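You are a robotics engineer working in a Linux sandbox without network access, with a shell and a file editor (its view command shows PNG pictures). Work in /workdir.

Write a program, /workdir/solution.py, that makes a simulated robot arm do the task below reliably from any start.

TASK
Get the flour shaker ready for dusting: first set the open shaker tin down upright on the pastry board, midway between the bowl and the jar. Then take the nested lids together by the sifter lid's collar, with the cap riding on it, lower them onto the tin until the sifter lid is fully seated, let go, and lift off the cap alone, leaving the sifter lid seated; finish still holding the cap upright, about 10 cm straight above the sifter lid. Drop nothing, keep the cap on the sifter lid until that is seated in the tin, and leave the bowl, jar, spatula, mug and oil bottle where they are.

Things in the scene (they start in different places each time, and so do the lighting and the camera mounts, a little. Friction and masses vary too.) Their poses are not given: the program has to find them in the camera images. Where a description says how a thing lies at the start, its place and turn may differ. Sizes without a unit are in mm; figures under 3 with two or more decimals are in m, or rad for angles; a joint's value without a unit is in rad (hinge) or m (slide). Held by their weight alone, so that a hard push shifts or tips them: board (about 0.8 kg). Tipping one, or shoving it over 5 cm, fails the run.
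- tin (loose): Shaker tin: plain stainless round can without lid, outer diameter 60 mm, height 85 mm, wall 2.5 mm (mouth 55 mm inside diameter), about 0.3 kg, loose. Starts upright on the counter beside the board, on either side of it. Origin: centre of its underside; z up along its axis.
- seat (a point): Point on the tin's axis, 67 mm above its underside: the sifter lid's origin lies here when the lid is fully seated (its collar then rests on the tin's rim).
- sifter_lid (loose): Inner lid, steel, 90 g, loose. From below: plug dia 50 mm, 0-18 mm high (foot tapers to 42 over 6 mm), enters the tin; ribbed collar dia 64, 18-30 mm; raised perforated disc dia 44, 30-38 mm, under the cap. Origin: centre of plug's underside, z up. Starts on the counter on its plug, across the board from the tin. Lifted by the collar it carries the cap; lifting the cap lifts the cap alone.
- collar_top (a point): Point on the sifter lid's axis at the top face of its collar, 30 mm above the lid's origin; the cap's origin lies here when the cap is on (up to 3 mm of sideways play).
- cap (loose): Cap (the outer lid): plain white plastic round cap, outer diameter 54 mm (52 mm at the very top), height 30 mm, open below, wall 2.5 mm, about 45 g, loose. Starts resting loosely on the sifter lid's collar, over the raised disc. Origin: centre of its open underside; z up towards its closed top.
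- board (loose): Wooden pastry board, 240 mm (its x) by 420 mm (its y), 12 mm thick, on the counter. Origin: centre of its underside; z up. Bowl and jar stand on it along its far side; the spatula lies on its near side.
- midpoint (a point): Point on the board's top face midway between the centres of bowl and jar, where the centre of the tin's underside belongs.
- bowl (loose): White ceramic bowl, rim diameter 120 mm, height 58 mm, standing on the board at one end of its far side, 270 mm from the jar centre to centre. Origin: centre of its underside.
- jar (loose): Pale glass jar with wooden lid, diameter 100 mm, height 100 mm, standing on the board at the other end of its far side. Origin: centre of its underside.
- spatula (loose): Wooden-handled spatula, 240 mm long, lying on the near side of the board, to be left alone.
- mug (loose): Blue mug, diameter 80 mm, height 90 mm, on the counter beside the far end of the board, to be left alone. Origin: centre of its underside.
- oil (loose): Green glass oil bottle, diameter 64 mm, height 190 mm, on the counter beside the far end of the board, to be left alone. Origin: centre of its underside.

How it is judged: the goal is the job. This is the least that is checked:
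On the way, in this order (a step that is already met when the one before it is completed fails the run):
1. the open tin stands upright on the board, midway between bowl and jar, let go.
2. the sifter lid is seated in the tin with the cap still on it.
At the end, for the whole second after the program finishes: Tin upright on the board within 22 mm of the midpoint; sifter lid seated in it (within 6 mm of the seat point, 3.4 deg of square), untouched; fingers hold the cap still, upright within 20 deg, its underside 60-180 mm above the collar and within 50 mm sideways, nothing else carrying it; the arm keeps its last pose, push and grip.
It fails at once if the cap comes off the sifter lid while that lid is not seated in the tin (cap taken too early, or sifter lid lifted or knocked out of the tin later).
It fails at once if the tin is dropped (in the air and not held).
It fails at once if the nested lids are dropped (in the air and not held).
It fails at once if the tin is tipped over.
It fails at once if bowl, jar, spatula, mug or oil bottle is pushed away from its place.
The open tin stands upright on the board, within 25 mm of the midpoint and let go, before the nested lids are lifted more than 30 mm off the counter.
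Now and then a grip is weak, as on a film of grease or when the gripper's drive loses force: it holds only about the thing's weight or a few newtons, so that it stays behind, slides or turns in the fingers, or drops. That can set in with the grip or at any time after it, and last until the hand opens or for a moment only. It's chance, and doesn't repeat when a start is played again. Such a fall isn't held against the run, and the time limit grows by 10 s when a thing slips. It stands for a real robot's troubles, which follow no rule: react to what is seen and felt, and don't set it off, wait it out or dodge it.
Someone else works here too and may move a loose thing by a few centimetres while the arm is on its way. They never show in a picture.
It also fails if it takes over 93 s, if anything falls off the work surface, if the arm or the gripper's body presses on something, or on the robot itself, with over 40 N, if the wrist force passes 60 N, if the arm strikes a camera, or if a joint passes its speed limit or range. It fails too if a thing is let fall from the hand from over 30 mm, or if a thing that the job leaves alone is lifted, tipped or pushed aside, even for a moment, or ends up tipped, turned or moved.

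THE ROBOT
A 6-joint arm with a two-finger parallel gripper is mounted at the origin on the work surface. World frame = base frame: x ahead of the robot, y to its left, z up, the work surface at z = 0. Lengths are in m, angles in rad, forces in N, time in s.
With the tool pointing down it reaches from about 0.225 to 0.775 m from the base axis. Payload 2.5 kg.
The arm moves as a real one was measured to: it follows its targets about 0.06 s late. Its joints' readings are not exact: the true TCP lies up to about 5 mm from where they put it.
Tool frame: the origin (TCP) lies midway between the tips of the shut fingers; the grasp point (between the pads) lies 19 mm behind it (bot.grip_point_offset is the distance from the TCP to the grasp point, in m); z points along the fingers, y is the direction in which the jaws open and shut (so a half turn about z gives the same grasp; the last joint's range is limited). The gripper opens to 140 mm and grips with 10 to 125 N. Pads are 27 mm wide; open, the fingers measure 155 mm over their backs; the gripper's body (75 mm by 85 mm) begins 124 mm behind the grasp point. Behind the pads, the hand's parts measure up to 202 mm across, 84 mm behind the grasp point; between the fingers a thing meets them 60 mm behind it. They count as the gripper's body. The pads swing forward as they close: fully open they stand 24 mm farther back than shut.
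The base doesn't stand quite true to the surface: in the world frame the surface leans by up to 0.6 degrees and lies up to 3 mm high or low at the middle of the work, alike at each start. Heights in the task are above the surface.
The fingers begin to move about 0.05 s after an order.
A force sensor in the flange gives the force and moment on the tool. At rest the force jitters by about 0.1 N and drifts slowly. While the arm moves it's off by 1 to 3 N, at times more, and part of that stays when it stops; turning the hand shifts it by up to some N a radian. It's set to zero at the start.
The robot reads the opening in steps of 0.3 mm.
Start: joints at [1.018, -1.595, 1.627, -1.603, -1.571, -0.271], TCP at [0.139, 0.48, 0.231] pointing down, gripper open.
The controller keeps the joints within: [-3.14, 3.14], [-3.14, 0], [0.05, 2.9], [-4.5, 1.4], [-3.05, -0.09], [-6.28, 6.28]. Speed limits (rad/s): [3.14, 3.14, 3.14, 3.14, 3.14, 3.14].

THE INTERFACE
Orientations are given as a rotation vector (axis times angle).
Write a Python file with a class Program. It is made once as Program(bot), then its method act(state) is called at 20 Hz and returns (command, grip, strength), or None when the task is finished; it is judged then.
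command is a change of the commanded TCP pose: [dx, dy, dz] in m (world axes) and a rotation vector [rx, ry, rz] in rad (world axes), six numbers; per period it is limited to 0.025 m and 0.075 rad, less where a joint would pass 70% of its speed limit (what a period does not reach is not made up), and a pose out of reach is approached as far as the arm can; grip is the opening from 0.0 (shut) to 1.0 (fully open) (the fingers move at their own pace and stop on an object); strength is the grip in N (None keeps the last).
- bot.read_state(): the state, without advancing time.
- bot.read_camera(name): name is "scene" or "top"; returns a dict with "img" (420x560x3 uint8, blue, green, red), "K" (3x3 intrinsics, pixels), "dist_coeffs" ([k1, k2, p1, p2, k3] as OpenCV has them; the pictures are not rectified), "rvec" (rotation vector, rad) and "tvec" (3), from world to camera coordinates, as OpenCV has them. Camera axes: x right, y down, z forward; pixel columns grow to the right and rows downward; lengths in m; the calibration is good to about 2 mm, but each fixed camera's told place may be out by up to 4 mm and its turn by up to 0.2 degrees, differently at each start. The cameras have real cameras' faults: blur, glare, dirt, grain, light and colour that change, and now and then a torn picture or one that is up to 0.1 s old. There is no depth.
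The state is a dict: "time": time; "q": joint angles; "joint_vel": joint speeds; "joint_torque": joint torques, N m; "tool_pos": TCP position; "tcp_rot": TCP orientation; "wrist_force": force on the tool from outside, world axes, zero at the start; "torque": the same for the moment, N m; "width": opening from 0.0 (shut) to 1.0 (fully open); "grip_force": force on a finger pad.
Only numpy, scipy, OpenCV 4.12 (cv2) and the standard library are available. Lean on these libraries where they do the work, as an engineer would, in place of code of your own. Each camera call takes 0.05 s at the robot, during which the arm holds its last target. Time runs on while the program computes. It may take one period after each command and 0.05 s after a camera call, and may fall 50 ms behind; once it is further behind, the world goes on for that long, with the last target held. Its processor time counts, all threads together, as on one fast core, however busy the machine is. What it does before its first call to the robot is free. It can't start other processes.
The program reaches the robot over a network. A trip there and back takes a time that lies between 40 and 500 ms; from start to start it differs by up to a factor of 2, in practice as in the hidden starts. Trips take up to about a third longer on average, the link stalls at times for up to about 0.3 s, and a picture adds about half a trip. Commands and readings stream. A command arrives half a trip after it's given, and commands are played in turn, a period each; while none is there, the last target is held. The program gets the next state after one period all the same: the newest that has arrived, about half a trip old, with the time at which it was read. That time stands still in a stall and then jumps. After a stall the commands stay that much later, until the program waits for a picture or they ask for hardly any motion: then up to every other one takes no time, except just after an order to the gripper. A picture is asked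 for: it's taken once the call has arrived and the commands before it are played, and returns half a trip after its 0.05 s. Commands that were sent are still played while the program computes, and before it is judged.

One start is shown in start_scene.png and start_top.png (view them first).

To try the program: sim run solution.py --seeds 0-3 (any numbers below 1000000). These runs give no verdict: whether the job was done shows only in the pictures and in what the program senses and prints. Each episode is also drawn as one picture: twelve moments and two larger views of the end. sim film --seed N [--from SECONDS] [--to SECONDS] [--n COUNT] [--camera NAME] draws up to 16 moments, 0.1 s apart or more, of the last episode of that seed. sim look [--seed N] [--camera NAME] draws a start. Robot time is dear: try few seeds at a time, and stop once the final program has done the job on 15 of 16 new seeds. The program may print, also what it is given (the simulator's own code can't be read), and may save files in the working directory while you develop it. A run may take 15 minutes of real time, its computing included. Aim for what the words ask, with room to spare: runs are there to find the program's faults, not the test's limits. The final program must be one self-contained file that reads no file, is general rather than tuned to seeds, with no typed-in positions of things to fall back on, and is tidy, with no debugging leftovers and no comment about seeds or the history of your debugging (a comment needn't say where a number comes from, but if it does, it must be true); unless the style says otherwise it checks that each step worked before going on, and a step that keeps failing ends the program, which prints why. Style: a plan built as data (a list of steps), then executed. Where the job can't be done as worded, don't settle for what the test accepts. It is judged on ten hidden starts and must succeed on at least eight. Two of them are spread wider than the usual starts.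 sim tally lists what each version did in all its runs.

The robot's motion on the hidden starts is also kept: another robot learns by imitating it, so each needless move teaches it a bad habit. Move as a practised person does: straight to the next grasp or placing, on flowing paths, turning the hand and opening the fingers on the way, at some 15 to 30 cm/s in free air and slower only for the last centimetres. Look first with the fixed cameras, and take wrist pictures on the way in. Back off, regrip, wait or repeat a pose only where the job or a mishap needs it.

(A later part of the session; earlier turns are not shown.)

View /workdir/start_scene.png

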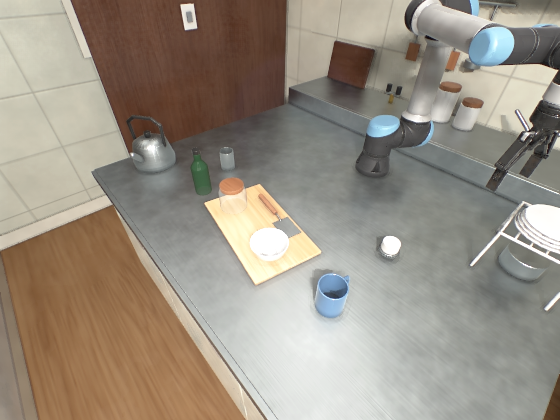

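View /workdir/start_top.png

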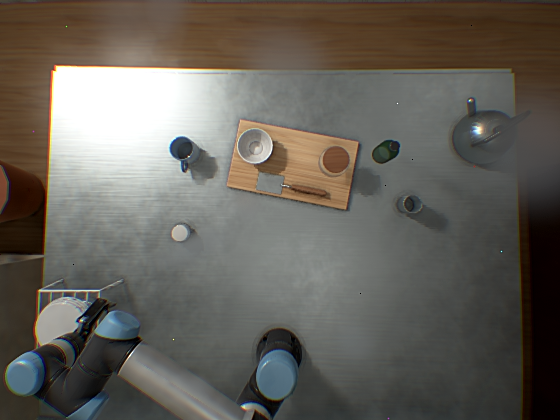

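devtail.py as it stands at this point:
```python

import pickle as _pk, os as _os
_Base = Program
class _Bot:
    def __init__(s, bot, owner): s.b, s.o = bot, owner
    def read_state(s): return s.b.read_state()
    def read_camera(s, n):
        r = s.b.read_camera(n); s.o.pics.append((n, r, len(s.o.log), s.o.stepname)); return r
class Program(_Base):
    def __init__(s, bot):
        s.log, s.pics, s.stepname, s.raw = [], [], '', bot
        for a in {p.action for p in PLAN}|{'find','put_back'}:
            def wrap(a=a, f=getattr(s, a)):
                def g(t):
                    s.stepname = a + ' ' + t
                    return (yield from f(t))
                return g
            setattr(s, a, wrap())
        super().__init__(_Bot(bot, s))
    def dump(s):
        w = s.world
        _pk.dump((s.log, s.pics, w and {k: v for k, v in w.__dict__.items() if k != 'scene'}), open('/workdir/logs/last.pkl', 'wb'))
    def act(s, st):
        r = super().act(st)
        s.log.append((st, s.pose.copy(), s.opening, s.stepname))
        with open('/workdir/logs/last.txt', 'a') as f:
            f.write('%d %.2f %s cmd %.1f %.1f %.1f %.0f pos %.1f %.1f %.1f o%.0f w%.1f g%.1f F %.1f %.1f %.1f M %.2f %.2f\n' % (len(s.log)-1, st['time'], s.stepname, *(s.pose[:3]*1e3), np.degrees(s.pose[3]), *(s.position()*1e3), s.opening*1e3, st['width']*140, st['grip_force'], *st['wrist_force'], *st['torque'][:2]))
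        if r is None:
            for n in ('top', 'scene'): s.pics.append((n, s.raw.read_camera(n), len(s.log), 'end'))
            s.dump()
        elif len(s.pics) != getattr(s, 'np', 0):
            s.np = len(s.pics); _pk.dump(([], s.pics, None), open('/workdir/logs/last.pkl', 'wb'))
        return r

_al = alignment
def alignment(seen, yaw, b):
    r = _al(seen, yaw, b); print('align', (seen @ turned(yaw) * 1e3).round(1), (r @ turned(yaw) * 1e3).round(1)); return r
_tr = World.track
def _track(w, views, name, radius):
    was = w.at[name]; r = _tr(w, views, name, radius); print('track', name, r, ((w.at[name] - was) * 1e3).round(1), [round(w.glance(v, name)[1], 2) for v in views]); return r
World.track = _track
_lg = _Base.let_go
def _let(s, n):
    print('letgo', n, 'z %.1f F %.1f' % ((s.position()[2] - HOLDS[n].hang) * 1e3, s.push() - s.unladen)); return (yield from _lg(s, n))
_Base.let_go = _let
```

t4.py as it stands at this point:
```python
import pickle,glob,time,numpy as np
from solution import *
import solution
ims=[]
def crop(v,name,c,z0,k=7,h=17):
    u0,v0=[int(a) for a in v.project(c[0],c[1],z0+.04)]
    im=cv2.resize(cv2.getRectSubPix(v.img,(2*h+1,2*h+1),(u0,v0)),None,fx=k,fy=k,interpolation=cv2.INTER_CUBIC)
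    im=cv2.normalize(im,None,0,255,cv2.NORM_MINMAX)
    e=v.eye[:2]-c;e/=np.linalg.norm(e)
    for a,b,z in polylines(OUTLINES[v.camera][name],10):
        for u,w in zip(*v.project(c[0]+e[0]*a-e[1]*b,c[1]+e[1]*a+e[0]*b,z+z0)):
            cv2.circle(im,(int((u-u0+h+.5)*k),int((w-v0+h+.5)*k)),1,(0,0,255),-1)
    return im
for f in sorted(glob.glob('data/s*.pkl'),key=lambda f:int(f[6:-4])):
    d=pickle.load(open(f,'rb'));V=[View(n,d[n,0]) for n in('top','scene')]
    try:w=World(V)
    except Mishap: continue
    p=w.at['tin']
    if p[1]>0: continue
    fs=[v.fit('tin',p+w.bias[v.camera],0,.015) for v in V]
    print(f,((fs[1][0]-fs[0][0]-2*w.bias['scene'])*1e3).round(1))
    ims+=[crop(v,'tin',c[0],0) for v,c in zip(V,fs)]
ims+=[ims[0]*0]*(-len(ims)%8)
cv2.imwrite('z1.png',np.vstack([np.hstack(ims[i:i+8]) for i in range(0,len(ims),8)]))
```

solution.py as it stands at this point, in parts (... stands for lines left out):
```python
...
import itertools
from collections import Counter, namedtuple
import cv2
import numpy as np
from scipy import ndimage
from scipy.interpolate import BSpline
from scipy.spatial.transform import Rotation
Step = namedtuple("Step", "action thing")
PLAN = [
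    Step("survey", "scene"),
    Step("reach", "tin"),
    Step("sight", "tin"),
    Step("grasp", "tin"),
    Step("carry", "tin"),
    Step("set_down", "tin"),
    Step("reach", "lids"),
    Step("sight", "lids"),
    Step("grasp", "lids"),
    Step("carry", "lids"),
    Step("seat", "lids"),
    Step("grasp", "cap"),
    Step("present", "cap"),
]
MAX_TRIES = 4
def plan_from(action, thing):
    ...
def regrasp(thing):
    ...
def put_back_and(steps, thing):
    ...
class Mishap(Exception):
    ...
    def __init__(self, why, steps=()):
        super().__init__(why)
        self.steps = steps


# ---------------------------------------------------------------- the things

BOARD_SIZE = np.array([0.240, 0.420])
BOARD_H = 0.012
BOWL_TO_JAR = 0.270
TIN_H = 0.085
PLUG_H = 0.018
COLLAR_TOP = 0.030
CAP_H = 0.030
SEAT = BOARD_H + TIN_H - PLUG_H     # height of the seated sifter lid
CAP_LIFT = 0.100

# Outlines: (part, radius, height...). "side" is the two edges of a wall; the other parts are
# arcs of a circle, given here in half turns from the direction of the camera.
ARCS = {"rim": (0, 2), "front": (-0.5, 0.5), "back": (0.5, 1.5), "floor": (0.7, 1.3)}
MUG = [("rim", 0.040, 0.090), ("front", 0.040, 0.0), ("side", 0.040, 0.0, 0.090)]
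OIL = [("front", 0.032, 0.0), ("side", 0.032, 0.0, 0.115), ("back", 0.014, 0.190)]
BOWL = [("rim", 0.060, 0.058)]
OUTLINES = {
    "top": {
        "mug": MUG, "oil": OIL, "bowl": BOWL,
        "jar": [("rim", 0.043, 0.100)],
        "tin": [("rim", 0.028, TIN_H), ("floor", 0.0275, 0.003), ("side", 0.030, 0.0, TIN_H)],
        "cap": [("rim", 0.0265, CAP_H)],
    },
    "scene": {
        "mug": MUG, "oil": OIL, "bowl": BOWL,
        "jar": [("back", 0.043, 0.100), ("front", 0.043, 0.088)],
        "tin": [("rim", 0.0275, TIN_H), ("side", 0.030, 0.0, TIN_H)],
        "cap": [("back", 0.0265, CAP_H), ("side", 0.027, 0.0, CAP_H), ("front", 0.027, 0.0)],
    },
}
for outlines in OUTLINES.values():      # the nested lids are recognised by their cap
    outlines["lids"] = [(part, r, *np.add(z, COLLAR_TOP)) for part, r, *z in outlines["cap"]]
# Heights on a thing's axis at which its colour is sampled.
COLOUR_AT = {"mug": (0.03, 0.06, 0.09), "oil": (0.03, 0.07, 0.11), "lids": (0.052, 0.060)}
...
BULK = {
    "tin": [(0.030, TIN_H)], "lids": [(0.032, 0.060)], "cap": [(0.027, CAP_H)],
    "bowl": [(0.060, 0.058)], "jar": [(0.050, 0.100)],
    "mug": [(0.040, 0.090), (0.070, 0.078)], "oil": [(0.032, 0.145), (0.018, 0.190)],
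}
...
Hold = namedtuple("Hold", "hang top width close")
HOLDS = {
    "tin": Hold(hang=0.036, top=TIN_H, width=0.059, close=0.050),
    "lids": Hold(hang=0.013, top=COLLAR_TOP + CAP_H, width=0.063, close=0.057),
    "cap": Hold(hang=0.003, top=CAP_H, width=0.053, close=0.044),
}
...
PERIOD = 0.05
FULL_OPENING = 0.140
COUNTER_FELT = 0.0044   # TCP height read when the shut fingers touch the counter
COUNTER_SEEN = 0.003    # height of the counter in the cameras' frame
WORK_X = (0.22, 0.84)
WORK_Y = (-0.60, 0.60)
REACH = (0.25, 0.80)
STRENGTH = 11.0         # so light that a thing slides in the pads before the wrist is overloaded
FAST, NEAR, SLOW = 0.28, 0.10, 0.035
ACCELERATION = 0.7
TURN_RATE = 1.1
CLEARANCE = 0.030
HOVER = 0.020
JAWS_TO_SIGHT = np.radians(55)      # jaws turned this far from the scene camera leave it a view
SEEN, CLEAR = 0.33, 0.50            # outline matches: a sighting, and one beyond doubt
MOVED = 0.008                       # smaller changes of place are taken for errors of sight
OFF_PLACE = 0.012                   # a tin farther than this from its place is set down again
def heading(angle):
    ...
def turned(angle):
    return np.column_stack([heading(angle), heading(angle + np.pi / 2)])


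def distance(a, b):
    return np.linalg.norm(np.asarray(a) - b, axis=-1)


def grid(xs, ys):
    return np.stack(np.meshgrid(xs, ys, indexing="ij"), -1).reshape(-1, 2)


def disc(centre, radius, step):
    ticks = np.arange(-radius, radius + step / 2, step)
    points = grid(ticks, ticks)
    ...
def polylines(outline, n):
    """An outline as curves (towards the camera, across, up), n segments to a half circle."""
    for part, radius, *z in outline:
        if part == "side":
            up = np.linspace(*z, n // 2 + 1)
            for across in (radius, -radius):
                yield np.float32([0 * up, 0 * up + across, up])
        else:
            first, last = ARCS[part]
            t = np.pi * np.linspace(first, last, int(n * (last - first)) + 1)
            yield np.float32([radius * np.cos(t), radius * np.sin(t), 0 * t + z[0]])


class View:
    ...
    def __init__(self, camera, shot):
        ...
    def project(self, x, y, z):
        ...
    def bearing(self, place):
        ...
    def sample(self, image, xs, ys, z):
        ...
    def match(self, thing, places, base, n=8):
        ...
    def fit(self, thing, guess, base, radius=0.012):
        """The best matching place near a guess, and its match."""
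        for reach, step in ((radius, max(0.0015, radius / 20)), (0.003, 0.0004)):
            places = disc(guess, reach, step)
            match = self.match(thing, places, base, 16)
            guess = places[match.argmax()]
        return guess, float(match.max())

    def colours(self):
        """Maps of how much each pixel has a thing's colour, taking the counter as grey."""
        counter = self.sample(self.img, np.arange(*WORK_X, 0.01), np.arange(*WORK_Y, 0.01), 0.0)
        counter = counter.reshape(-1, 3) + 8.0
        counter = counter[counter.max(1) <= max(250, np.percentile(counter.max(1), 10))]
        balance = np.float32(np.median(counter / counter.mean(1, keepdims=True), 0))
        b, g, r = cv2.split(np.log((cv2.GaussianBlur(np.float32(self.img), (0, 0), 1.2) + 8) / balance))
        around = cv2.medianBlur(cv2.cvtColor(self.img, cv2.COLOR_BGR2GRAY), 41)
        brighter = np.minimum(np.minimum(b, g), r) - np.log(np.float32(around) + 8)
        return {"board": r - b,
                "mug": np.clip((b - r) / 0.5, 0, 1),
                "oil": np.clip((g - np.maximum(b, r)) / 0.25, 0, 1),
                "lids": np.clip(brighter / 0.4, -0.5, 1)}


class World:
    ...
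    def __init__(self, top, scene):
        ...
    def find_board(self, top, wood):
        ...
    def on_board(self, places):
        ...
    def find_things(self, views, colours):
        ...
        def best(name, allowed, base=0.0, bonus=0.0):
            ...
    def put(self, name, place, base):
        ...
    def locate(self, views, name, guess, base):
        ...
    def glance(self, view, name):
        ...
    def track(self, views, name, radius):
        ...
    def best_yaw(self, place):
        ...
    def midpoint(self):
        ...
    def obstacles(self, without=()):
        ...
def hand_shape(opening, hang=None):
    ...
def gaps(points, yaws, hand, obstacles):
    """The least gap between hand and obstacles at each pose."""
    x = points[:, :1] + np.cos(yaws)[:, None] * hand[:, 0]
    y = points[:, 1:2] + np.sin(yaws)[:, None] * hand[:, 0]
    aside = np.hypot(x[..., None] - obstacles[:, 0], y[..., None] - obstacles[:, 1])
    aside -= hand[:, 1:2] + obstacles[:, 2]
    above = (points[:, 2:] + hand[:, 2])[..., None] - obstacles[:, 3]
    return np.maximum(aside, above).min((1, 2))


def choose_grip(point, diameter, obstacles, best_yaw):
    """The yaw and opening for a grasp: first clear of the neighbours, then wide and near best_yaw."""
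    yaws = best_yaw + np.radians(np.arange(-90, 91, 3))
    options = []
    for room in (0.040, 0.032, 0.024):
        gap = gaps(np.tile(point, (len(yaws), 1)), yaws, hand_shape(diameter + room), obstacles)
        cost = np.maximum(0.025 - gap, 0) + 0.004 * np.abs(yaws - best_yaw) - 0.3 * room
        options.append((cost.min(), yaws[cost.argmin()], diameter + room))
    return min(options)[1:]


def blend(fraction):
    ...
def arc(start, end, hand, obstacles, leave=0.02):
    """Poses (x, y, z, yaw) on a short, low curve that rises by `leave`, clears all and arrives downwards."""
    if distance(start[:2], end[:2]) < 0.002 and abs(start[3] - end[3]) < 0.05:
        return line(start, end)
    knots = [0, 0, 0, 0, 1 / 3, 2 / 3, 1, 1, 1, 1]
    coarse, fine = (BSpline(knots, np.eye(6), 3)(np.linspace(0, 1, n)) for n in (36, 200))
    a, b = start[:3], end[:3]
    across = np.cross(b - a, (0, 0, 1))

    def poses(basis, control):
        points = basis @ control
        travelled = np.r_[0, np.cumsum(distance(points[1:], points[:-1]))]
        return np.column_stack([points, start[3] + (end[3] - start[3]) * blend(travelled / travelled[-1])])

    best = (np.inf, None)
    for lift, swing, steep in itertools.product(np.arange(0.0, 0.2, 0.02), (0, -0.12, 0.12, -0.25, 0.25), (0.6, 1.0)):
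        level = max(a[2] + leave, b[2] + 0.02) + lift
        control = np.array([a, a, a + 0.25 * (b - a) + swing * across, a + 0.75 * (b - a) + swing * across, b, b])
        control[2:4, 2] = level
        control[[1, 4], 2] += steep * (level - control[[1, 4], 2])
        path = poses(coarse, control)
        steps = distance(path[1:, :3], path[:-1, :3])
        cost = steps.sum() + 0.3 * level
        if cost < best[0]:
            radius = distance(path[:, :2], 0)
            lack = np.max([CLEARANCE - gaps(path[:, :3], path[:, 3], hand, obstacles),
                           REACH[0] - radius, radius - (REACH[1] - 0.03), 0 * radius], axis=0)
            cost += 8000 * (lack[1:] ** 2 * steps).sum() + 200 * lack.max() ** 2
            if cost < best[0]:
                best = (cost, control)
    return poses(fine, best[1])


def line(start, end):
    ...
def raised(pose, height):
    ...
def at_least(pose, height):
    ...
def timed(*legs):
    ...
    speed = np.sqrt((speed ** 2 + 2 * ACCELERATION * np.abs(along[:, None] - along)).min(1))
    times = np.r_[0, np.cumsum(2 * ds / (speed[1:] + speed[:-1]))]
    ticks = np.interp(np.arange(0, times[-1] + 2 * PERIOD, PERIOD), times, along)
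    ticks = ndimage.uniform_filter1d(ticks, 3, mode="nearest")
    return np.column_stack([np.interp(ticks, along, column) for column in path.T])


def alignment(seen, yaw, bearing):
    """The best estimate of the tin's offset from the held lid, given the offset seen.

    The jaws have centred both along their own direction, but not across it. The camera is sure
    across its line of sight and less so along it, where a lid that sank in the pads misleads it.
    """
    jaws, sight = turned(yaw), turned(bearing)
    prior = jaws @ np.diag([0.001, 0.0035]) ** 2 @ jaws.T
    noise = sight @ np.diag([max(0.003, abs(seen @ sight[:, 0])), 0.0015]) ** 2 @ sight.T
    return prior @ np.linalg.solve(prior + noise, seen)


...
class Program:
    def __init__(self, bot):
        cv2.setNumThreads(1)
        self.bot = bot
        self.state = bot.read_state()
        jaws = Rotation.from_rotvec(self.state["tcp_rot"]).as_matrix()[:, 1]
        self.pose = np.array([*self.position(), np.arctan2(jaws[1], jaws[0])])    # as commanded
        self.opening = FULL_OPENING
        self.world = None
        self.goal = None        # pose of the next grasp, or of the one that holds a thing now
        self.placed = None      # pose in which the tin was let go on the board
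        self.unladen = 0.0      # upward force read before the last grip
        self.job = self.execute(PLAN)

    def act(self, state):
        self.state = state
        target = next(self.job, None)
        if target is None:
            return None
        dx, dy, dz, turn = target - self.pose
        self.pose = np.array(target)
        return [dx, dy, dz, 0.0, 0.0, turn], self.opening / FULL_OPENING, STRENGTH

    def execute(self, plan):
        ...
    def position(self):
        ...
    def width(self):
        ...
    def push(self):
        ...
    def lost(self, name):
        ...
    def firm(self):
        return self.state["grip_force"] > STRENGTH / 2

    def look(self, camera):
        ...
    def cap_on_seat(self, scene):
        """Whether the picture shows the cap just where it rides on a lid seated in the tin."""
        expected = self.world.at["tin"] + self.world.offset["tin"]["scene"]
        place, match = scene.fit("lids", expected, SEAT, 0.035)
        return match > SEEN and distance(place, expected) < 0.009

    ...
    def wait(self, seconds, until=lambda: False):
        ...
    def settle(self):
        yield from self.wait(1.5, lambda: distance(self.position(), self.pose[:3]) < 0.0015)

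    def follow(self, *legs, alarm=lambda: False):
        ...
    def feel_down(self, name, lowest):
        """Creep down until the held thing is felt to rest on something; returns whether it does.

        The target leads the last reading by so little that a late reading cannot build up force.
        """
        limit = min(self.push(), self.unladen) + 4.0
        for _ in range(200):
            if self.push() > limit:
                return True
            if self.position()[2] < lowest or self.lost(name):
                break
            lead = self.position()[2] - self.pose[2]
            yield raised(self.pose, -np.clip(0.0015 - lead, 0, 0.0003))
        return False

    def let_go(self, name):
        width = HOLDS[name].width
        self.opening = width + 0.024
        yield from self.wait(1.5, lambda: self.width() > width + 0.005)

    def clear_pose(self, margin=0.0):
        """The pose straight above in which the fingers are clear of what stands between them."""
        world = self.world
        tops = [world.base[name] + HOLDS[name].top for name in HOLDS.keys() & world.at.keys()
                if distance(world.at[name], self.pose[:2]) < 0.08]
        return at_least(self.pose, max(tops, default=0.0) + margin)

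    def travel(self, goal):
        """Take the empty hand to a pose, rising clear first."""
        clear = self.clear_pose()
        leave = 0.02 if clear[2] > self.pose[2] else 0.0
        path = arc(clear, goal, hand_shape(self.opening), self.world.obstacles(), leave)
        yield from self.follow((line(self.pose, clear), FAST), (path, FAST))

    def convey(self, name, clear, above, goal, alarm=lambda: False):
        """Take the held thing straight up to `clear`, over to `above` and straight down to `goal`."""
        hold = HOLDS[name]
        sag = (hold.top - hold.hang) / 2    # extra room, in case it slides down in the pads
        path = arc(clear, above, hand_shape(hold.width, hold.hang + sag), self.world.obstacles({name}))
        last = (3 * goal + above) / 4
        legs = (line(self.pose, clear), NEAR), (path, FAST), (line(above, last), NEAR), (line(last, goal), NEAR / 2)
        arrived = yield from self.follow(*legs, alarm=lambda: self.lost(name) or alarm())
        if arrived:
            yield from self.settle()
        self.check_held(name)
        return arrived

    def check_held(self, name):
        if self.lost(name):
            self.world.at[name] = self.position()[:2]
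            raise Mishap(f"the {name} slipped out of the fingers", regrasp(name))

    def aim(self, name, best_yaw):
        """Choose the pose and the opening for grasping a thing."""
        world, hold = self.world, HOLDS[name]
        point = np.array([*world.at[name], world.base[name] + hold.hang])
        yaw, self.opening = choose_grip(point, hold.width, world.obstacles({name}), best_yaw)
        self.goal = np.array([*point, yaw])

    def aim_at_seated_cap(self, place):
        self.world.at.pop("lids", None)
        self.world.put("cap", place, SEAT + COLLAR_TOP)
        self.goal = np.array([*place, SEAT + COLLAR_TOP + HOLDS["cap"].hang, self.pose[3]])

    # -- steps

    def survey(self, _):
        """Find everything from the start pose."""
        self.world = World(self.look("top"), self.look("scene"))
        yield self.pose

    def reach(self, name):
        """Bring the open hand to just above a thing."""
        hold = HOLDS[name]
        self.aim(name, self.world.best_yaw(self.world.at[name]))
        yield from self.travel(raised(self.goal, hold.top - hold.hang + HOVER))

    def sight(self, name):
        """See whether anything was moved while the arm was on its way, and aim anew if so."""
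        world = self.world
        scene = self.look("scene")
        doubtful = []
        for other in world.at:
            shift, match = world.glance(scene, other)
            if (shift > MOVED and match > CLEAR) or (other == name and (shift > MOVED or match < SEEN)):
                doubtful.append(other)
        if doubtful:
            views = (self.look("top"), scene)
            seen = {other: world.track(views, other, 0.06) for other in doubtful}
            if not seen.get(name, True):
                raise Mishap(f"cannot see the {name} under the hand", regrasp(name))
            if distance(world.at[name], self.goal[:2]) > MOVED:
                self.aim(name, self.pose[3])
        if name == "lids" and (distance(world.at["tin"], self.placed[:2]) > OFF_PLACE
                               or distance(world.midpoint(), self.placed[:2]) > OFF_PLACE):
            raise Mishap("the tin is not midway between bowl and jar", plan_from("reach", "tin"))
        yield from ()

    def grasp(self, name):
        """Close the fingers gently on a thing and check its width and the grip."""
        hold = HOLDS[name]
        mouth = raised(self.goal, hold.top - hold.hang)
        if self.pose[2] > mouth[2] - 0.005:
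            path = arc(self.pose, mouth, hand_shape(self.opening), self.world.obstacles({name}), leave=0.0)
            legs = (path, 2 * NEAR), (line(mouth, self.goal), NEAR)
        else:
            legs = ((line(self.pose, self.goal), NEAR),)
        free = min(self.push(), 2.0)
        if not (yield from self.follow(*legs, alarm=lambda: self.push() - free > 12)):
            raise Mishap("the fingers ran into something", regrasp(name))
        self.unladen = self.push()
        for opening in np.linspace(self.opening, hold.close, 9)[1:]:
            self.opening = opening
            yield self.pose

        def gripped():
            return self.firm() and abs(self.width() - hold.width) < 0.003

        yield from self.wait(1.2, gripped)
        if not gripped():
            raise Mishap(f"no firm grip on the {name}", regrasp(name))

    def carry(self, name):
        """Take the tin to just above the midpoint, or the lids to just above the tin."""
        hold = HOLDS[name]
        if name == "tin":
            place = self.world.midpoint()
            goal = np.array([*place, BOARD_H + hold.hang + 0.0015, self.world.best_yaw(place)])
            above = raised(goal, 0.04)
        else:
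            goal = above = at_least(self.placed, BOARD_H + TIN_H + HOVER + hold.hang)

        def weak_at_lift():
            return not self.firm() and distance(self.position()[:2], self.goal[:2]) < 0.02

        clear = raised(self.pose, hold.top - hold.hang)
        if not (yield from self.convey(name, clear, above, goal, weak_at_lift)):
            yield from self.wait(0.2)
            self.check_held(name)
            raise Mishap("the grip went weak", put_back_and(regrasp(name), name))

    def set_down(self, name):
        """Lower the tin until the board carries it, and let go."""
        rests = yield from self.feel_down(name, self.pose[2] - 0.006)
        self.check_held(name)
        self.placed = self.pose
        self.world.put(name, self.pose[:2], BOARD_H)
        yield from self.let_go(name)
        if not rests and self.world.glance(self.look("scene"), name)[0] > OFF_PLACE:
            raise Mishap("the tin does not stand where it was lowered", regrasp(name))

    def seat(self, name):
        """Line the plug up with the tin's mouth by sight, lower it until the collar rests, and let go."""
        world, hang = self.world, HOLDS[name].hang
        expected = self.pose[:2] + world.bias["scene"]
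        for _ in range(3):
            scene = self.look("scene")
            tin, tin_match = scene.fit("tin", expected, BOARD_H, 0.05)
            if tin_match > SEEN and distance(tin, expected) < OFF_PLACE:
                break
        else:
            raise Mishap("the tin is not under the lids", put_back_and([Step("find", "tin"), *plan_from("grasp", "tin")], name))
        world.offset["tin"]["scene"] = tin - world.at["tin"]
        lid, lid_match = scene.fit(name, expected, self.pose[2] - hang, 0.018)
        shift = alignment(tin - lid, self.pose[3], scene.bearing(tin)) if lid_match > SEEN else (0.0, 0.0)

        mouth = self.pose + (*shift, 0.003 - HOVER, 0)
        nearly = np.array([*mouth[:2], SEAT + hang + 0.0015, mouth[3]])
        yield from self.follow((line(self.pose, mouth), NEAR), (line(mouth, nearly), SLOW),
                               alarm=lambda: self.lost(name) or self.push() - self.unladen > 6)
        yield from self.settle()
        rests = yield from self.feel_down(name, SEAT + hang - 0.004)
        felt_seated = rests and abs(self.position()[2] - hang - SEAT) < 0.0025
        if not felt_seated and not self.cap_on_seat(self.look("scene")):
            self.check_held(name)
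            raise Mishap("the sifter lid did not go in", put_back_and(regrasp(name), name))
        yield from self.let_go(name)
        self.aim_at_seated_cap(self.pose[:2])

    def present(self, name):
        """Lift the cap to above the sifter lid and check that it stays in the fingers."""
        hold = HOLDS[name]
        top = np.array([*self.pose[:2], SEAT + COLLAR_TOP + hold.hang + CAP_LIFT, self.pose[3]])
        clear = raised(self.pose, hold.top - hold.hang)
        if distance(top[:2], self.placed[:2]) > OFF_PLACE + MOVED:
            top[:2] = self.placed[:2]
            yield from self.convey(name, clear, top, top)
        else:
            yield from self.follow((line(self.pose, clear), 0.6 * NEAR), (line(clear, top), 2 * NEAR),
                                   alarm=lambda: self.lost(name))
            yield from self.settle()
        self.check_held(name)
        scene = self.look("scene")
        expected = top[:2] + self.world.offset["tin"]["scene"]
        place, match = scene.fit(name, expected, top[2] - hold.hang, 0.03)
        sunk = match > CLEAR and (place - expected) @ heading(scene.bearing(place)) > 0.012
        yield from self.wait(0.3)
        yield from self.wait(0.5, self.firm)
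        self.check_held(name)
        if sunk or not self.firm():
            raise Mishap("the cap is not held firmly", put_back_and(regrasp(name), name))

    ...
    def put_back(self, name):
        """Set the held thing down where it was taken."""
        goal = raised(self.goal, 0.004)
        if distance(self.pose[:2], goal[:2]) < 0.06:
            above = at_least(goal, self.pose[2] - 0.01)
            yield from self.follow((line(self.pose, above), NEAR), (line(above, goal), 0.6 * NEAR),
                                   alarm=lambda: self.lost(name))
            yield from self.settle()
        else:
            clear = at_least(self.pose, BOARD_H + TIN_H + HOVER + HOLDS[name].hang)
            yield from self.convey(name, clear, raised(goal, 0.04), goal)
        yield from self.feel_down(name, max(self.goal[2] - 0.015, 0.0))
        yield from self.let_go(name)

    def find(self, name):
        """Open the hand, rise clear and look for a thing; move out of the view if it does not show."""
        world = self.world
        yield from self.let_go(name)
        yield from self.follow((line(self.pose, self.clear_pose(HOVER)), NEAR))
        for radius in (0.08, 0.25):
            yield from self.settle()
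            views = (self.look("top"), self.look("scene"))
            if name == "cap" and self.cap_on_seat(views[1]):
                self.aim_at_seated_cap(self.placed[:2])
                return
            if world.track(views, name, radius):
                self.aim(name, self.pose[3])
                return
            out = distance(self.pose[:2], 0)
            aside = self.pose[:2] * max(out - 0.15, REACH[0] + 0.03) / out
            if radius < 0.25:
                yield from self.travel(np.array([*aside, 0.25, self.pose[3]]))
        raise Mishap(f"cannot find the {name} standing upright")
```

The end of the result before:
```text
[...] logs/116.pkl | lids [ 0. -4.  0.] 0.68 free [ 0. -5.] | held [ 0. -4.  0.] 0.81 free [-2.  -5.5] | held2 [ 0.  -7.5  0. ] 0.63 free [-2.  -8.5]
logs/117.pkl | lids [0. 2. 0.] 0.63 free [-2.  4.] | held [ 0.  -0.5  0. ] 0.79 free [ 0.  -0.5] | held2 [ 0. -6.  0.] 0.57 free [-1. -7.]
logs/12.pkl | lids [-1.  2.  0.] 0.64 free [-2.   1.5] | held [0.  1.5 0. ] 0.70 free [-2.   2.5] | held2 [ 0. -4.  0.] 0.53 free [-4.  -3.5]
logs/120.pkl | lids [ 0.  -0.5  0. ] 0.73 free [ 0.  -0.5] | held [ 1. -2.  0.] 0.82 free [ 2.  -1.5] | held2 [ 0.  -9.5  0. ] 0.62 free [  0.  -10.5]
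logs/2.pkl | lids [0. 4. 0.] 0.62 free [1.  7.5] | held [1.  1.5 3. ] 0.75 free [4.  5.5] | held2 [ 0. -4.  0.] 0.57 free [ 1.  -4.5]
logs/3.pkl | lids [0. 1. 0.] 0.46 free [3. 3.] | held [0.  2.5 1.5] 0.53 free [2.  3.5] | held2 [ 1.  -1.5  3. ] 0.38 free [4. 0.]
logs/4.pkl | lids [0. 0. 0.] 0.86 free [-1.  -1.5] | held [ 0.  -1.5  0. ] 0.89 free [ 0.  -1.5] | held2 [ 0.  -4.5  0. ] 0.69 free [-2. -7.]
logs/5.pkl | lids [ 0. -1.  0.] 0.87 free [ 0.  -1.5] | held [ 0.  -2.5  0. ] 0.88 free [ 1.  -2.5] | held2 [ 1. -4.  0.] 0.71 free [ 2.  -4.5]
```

```bash
cd /workdir; cp solution.py v2.py; cat > mk2.py <<'E'
s=open('v2.py').read()
def rep(a,b):
    global s
    assert s.count(a)==1,(s.count(a),a); s=s.replace(a,b)
def span(a,b,new):
    global s
    assert s.count(a)==1,(s.count(a),a)
    i=s.index(a); j=s.index(b,i) if b else len(s); s=s[:i]+new+s[j:]
span('# Outlines: (part','MUG = ','''# Outlines: (part, radius, height...). A part is the edges of a wall, at the sides given in WALLS,
# or an arc of a circle, given in ARCS in half turns from the direction of the camera.
WALLS = {"side": (1, -1), "right side": (1,)}
ARCS = {"rim": (0, 2), "front": (-0.5, 0.5), "back": (0.5, 1.5), "floor": (0.7, 1.3),
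        "right front": (-0.2, 0.5), "right back": (0.5, 1.2)}
''')
rep('''("front", 0.027, 0.0)],
''','''("front", 0.027, 0.0)],
        # What is left to see of them when the hand is there.
        "near tin": [("front", 0.0275, TIN_H), ("side", 0.030, 0.0, TIN_H)],
        "near cap": [("right back", 0.0265, CAP_H), ("right side", 0.027, 0.0, CAP_H),
                     ("right front", 0.027, 0.0)],
''')
rep('''        if part == "side":
            up = np.linspace(*z, n // 2 + 1)
            for across in (radius, -radius):
                yield np.float32([0 * up, 0 * up + across, up])''','''        if part in WALLS:
            up = np.linspace(*z, n // 2 + 1)
            for side in WALLS[part]:
                yield np.float32([0 * up, 0 * up + side * radius, up])''')
rep('''    def colours(self):''','''    def fit_held(self, name, centre, yaw, base, spread):
        """Where a held thing is, as (offset from `centre`, how far it sank below `base`, match).

        `spread` is the likely size of the offset along the jaws, across them and downwards.
        """
        hold = HOLDS[name]
        outline, rise = ("near tin", 0.0) if name == "tin" else ("near cap", hold.top - CAP_H)
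        trials = grid(np.linspace(-2.5, 2.5, 11) * spread[0], np.linspace(-2.5, 2.5, 33) * spread[1],
                      np.arange(0, hold.top - hold.hang, 0.0015))
        offsets = trials[:, :2] @ turned(yaw).T
        match = self.match(outline, centre + offsets, base + rise - trials[:, 2], 16)
        unlikely = ((trials[:, :2] / spread[:2]) ** 2).sum(1) + trials[:, 2] / spread[2]
        best = (match - 0.02 * unlikely).argmax()
        return offsets[best], trials[best, 2], match[best]

    def colours(self):''')
rep('''def grid(xs, ys):
    return np.stack(np.meshgrid(xs, ys, indexing="ij"), -1).reshape(-1, 2)''','''def grid(*axes):
    return np.stack(np.meshgrid(*axes, indexing="ij"), -1).reshape(-1, len(axes))''')
span('def alignment(','# -------','')
rep('"""The least gap between hand and obstacles at each pose."""','"""The gap between the hand and each obstacle (columns) at each pose (rows)."""')
rep('.min((1, 2))','.min(1)')
rep('hand_shape(diameter + room), obstacles)\n','hand_shape(diameter + room), obstacles).min(1)\n')
rep('''CLEARANCE - gaps(path[:, :3], path[:, 3], hand, obstacles),''','''CLEARANCE - gaps(path[:, :3], path[:, 3], hand, obstacles).min(1),''')
rep('''    return poses(fine, best[1])
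''','''    path = poses(fine, best[1])
    gap = gaps(path[:, :3], path[:, 3], hand, obstacles)
    if (gap.min(0) < np.minimum(gap[[0, -1]].min(0) - 0.005, 0.0)).any():
        raise Mishap("there is no clear way for the hand")
    return path
''')
rep('''before the last grip
''','''before the last grip
        self.gripped_at = None  # opening read at the last grip
        self.slid = False       # whether the held thing may have moved in the pads since
''')
rep('''        self.state = state
        target''','''        self.state = state
        if self.gripped_at is not None:
            self.slid |= (abs(self.width() - self.gripped_at) > 0.0007
                          or abs(state["grip_force"] - STRENGTH) > 2.0)
        target''')
rep('> STRENGTH / 2','> 0.8 * STRENGTH')
rep('''        place, match = scene.fit("lids", expected, SEAT, 0.035)
        return match > SEEN and distance(place, expected) < 0.009
''','''        place, match = scene.fit("near cap", expected, SEAT + COLLAR_TOP, 0.035)
        return match > SEEN and distance(place, expected) < 0.010

    def sunk(self, name):
        """How far the held thing has sunk in the pads, from a new picture; None if it does not show."""
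        _, sunk, match = self.look("scene").fit_held(
            name, self.pose[:2] + self.world.bias["scene"], self.pose[3],
            self.pose[2] - HOLDS[name].hang, spread=(0.003, 0.004, 0.010))
        return sunk if match > SEEN else None
''')
rep('''        yield from self.wait(1.5, lambda: distance(self.position(), self.pose[:3]) < 0.0015)
''','''        """Wait until the readings show the hand arrived, or stopped by a contact."""
        yield from self.wait(1.5, lambda: distance(self.position(), self.pose[:3]) < 0.0015
                             or self.push() - self.unladen > 8)
''')
rep('''        limit = min(self.push(), self.unladen) + 4.0
        for _ in range(200):''','''        yield from self.settle()
        limit = min(self.push(), self.unladen + 1.0) + 4.0
        for _ in range(300):''')
span('    def convey(','    def check_held','''    def convey(self, name, clear, above, goal, alarm=lambda: False):
        """Take the held thing straight up to `clear`, over to `above` and straight down to `goal`.

        A thing that has slid hangs lower than planned, so it is not taken down from `above`.
        Returns False if the alarm went off.
        """
        hold = HOLDS[name]
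        sag = (hold.top - hold.hang) / 2
        path = arc(clear, above, hand_shape(hold.width, hold.hang + sag), self.world.obstacles({name}))
        last = (3 * goal + above) / 4
        legs = ((line(self.pose, clear), NEAR), (path, FAST),
                (line(above, last), NEAR), (line(last, goal), NEAR / 2))

        def there():
            return distance(self.pose[:2], goal[:2]) < 0.001 and self.pose[2] < above[2] + 0.008

        yield from self.follow(*legs, alarm=lambda: self.lost(name) or alarm() or (self.slid and there()))
        yield from self.settle()
        self.check_held(name)
        return there()

    def land(self, name, height):
        """Bring the held thing to rest, which unslid it does at this TCP height; returns whether felt."""
        lowest = height - 0.005
        if self.slid:
            sunk = self.sunk(name)
            if sunk is not None:
                near = min(height + sunk + 0.007, self.pose[2])
                yield from self.follow((line(self.pose, raised(self.pose, near - self.pose[2])), SLOW),
                                       alarm=lambda: self.lost(name) or self.push() - self.unladen > 6)
                if not self.firm():     # so weak a grip may never be felt to press
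                    lowest += max(sunk - 0.005, 0)
        return (yield from self.feel_down(name, lowest))

''')
rep('''        if self.pose[2] > mouth[2] - 0.005:
            path = arc(self.pose, mouth, hand_shape(self.opening), self.world.obstacles({name}), leave=0.0)
            legs = (path, 2 * NEAR), (line(mouth, self.goal), NEAR)
        else:
            legs = ((line(self.pose, self.goal), NEAR),)
''','''        if distance(self.pose[:2], mouth[:2]) < 0.001 and abs(self.pose[3] - mouth[3]) < 0.01:
            legs = [(line(self.pose, self.goal), 1.2 * NEAR)]
        else:
            clear = at_least(self.pose, mouth[2] + HOVER)
            path = arc(clear, mouth, hand_shape(self.opening), self.world.obstacles({name}), leave=0.0)
            legs = [(line(self.pose, clear), NEAR), (path, 2 * NEAR), (line(mouth, self.goal), NEAR)]
''')
rep('''            raise Mishap(f"no firm grip on the {name}", regrasp(name))
''','''            raise Mishap(f"no firm grip on the {name}", regrasp(name))
        self.gripped_at, self.slid = self.width(), False
''')
rep('''            above = raised(goal, 0.04)
''','''            above = raised(goal, hold.top - hold.hang)
''')
rep('''            yield from self.wait(0.2)
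            self.check_held(name)
''','')
rep('yield from self.feel_down(name, self.pose[2] - 0.006)','yield from self.land(name, BOARD_H + HOLDS[name].hang)')
rep('scene.fit("tin", expected, BOARD_H, 0.05)','scene.fit("near tin", expected, BOARD_H, 0.05)')
rep('''            raise Mishap("the tin is not under the lids", put_back_and([Step("find", "tin"), *plan_from("grasp", "tin")], name))''','''            raise Mishap("the tin is not under the lids", put_back_and(plan_from("reach", "tin"), name))''')
span('        lid, lid_match = scene.fit(name','        yield from self.follow((line(self.pose, mouth)','''        # The jaws have centred tin and lids alike along their own direction, but not across it.
        offset, sunk, match = scene.fit_held(name, tin, self.pose[3], self.pose[2] - hang,
                                             spread=(0.0013, 0.005, 0.0017))
        if match < SEEN:
            offset, sunk = np.zeros(2), 0.0
        mouth = self.pose + (*-offset, min(sunk + 0.003 - HOVER, -0.002), 0)
        nearly = np.array([*mouth[:2], SEAT + hang + sunk + (0.004 if self.slid else 0.0015), mouth[3]])
''')
rep('''        yield from self.settle()
        rests = yield from self.feel_down(name, SEAT''','''        rests = yield from self.feel_down(name, SEAT''')
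span('''        scene = self.look("scene")
        expected = top''','''        yield from self.wait(0.5, self.firm)''','''        sunk = self.sunk(name) or 0.0
        yield from self.wait(0.3)
''')
rep('if sunk or not self.firm():','if (self.slid and sunk > 0.012) or not self.firm():')
span('''        goal = raised(self.goal, 0.004)''','    def find(self','''        hold = HOLDS[name]
        goal = raised(self.goal, 0.0015)
        if distance(self.pose[:2], goal[:2]) < 0.002:
            clear = above = self.pose
        else:
            above = raised(goal, hold.top - hold.hang)
            clear = at_least(self.clear_pose(HOVER + hold.hang, without={name}), above[2])
        yield from self.convey(name, clear, above, goal)
        yield from self.land(name, self.goal[2])
        yield from self.let_go(name)

''')
rep('def clear_pose(self, margin=0.0):','def clear_pose(self, margin=0.0, without=()):')
rep('''                if distance(world.at[name], self.pose[:2]) < 0.08]''','''                if name not in without and distance(world.at[name], self.pose[:2]) < 0.08]''')
open('solution.py','w').write(s)
s=open('devtail.py').read()
i=s.index('_al = ');j=s.index('_tr = ')
s=s[:i]+'''_fh = View.fit_held
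def _fit_held(v, name, c, yaw, base, spread):
    r = _fh(v, name, c, yaw, base, spread); print('held', name, (r[0] @ turned(yaw) * 1e3).round(1), 'sunk %.1f m %.2f' % (r[1] * 1e3, r[2])); return r
View.fit_held = _fit_held
'''+s[j:]
s=s.replace("'z %.1f F %.1f' % (","'slid' * int(s.slid), 'z %.1f F %.1f' % (")
open('devtail.py','w').write(s)
E
python3 mk2.py; cat > t8.py <<'E'
import pickle,glob,time,numpy as np,copy
from solution import *
rng=np.random.default_rng(0);out=[];img=np.full((1500,2000,3),255,np.uint8);n=0
for f in sorted(glob.glob('data/s*.pkl')):
  d=pickle.load(open(f,'rb'));w0=World(*[View(n_,d[n_,0]) for n_ in('top','scene')])
  for rep in range(6):
    w=copy.copy(w0);w.at=dict(w0.at);w.base=dict(w0.base)
    if rep:
        for nm in('tin','lids'):
            while 1:
                p=w0.at[nm]+rng.uniform(-.07,.07,2)
                if w.on_board(p)[1]>.035 and distance(p,w.at['oil'])>.08 and distance(p,w.at['mug'])>.105:break
            w.at[nm]=p
    pose=np.array([.139,.48,.227,-.28]);legs=[]
    try:
      for nm in('tin','lids'):
        h=HOLDS[nm];pt=np.array([*w.at[nm],h.hang]);ob=w.obstacles({nm});yaw,op=choose_grip(pt,h.width,ob,w.best_yaw(pt[:2]));g=np.array([*pt,yaw])
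        gg=gaps(g[None,:3],g[3:],hand_shape(op),ob).min()
        t=time.time();p1=arc(pose,raised(g,h.top-h.hang+HOVER),hand_shape(op),w.obstacles(),.02*(nm=='lids'));t=time.time()-t
        g1=gaps(p1[:,:3],p1[:,3],hand_shape(op),w.obstacles()).min()
        m=w.midpoint();e=np.array([*m,.012+.036+.05 if nm=='tin' else .13,w.best_yaw(m)])
        p2=arc(raised(g,h.top-h.hang),e,hand_shape(h.width,h.hang+(h.top-h.hang)/2),ob)
        g2=gaps(p2[:,:3],p2[:,3],hand_shape(h.width,h.hang),ob).min()
        out.append((gg,g1,g2,p1[:,2].max(),p2[:,2].max(),op,abs(yaw-w.best_yaw(pt[:2])),t,distance(p1[:,:2],0).min()));legs+=[p1,p2]
        if nm=='tin':w.at['tin']=m;w.base['tin']=.012;pose=e
    except Mishap as m_:print(f,rep,m_)
    if rep==0 and n<20:
        o=np.array([n%4*500+250,n//4*300+330]);P=lambda p:(o-p[...,[1,0]]*400).astype(np.int32);n+=1
        for r in w0.obstacles():cv2.circle(img,P(r[:2]).tolist(),int(r[2]*400),(150,150,150))
        for l,c in zip(legs,[(255,0,0),(0,0,255),(255,160,0),(0,150,0)]):
            cv2.polylines(img,[P(l[:,:2])],False,c,2);cv2.putText(img,'%d'%(l[:,2].max()*1e3),P(l[100,:2]).tolist(),0,.45,c)
np.set_printoptions(precision=3,suppress=True);print('grasp reach carry z1 z2 open dyaw t rmin');print(np.percentile(out,[0,2,10,50,90,100],axis=0));cv2.imwrite('z1.png',img)
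E
python3 t8.py
```

View /workdir/z1.png

```text
grasp reach carry z1 z2 open dyaw t rmin
[[0.008 0.008 0.005 0.137 0.137 0.099 0.    0.004 0.243]
 [0.021 0.008 0.013 0.137 0.138 0.099 0.    0.004 0.269]
 [0.026 0.008 0.02  0.137 0.138 0.099 0.    0.005 0.316]
 [0.06  0.013 0.02  0.213 0.168 0.101 0.    0.007 0.5  ]
 [0.139 0.02  0.029 0.227 0.188 0.103 0.471 0.009 0.598]
 [0.259 0.02  0.032 0.227 0.298 0.103 1.1   0.014 0.659]]
```

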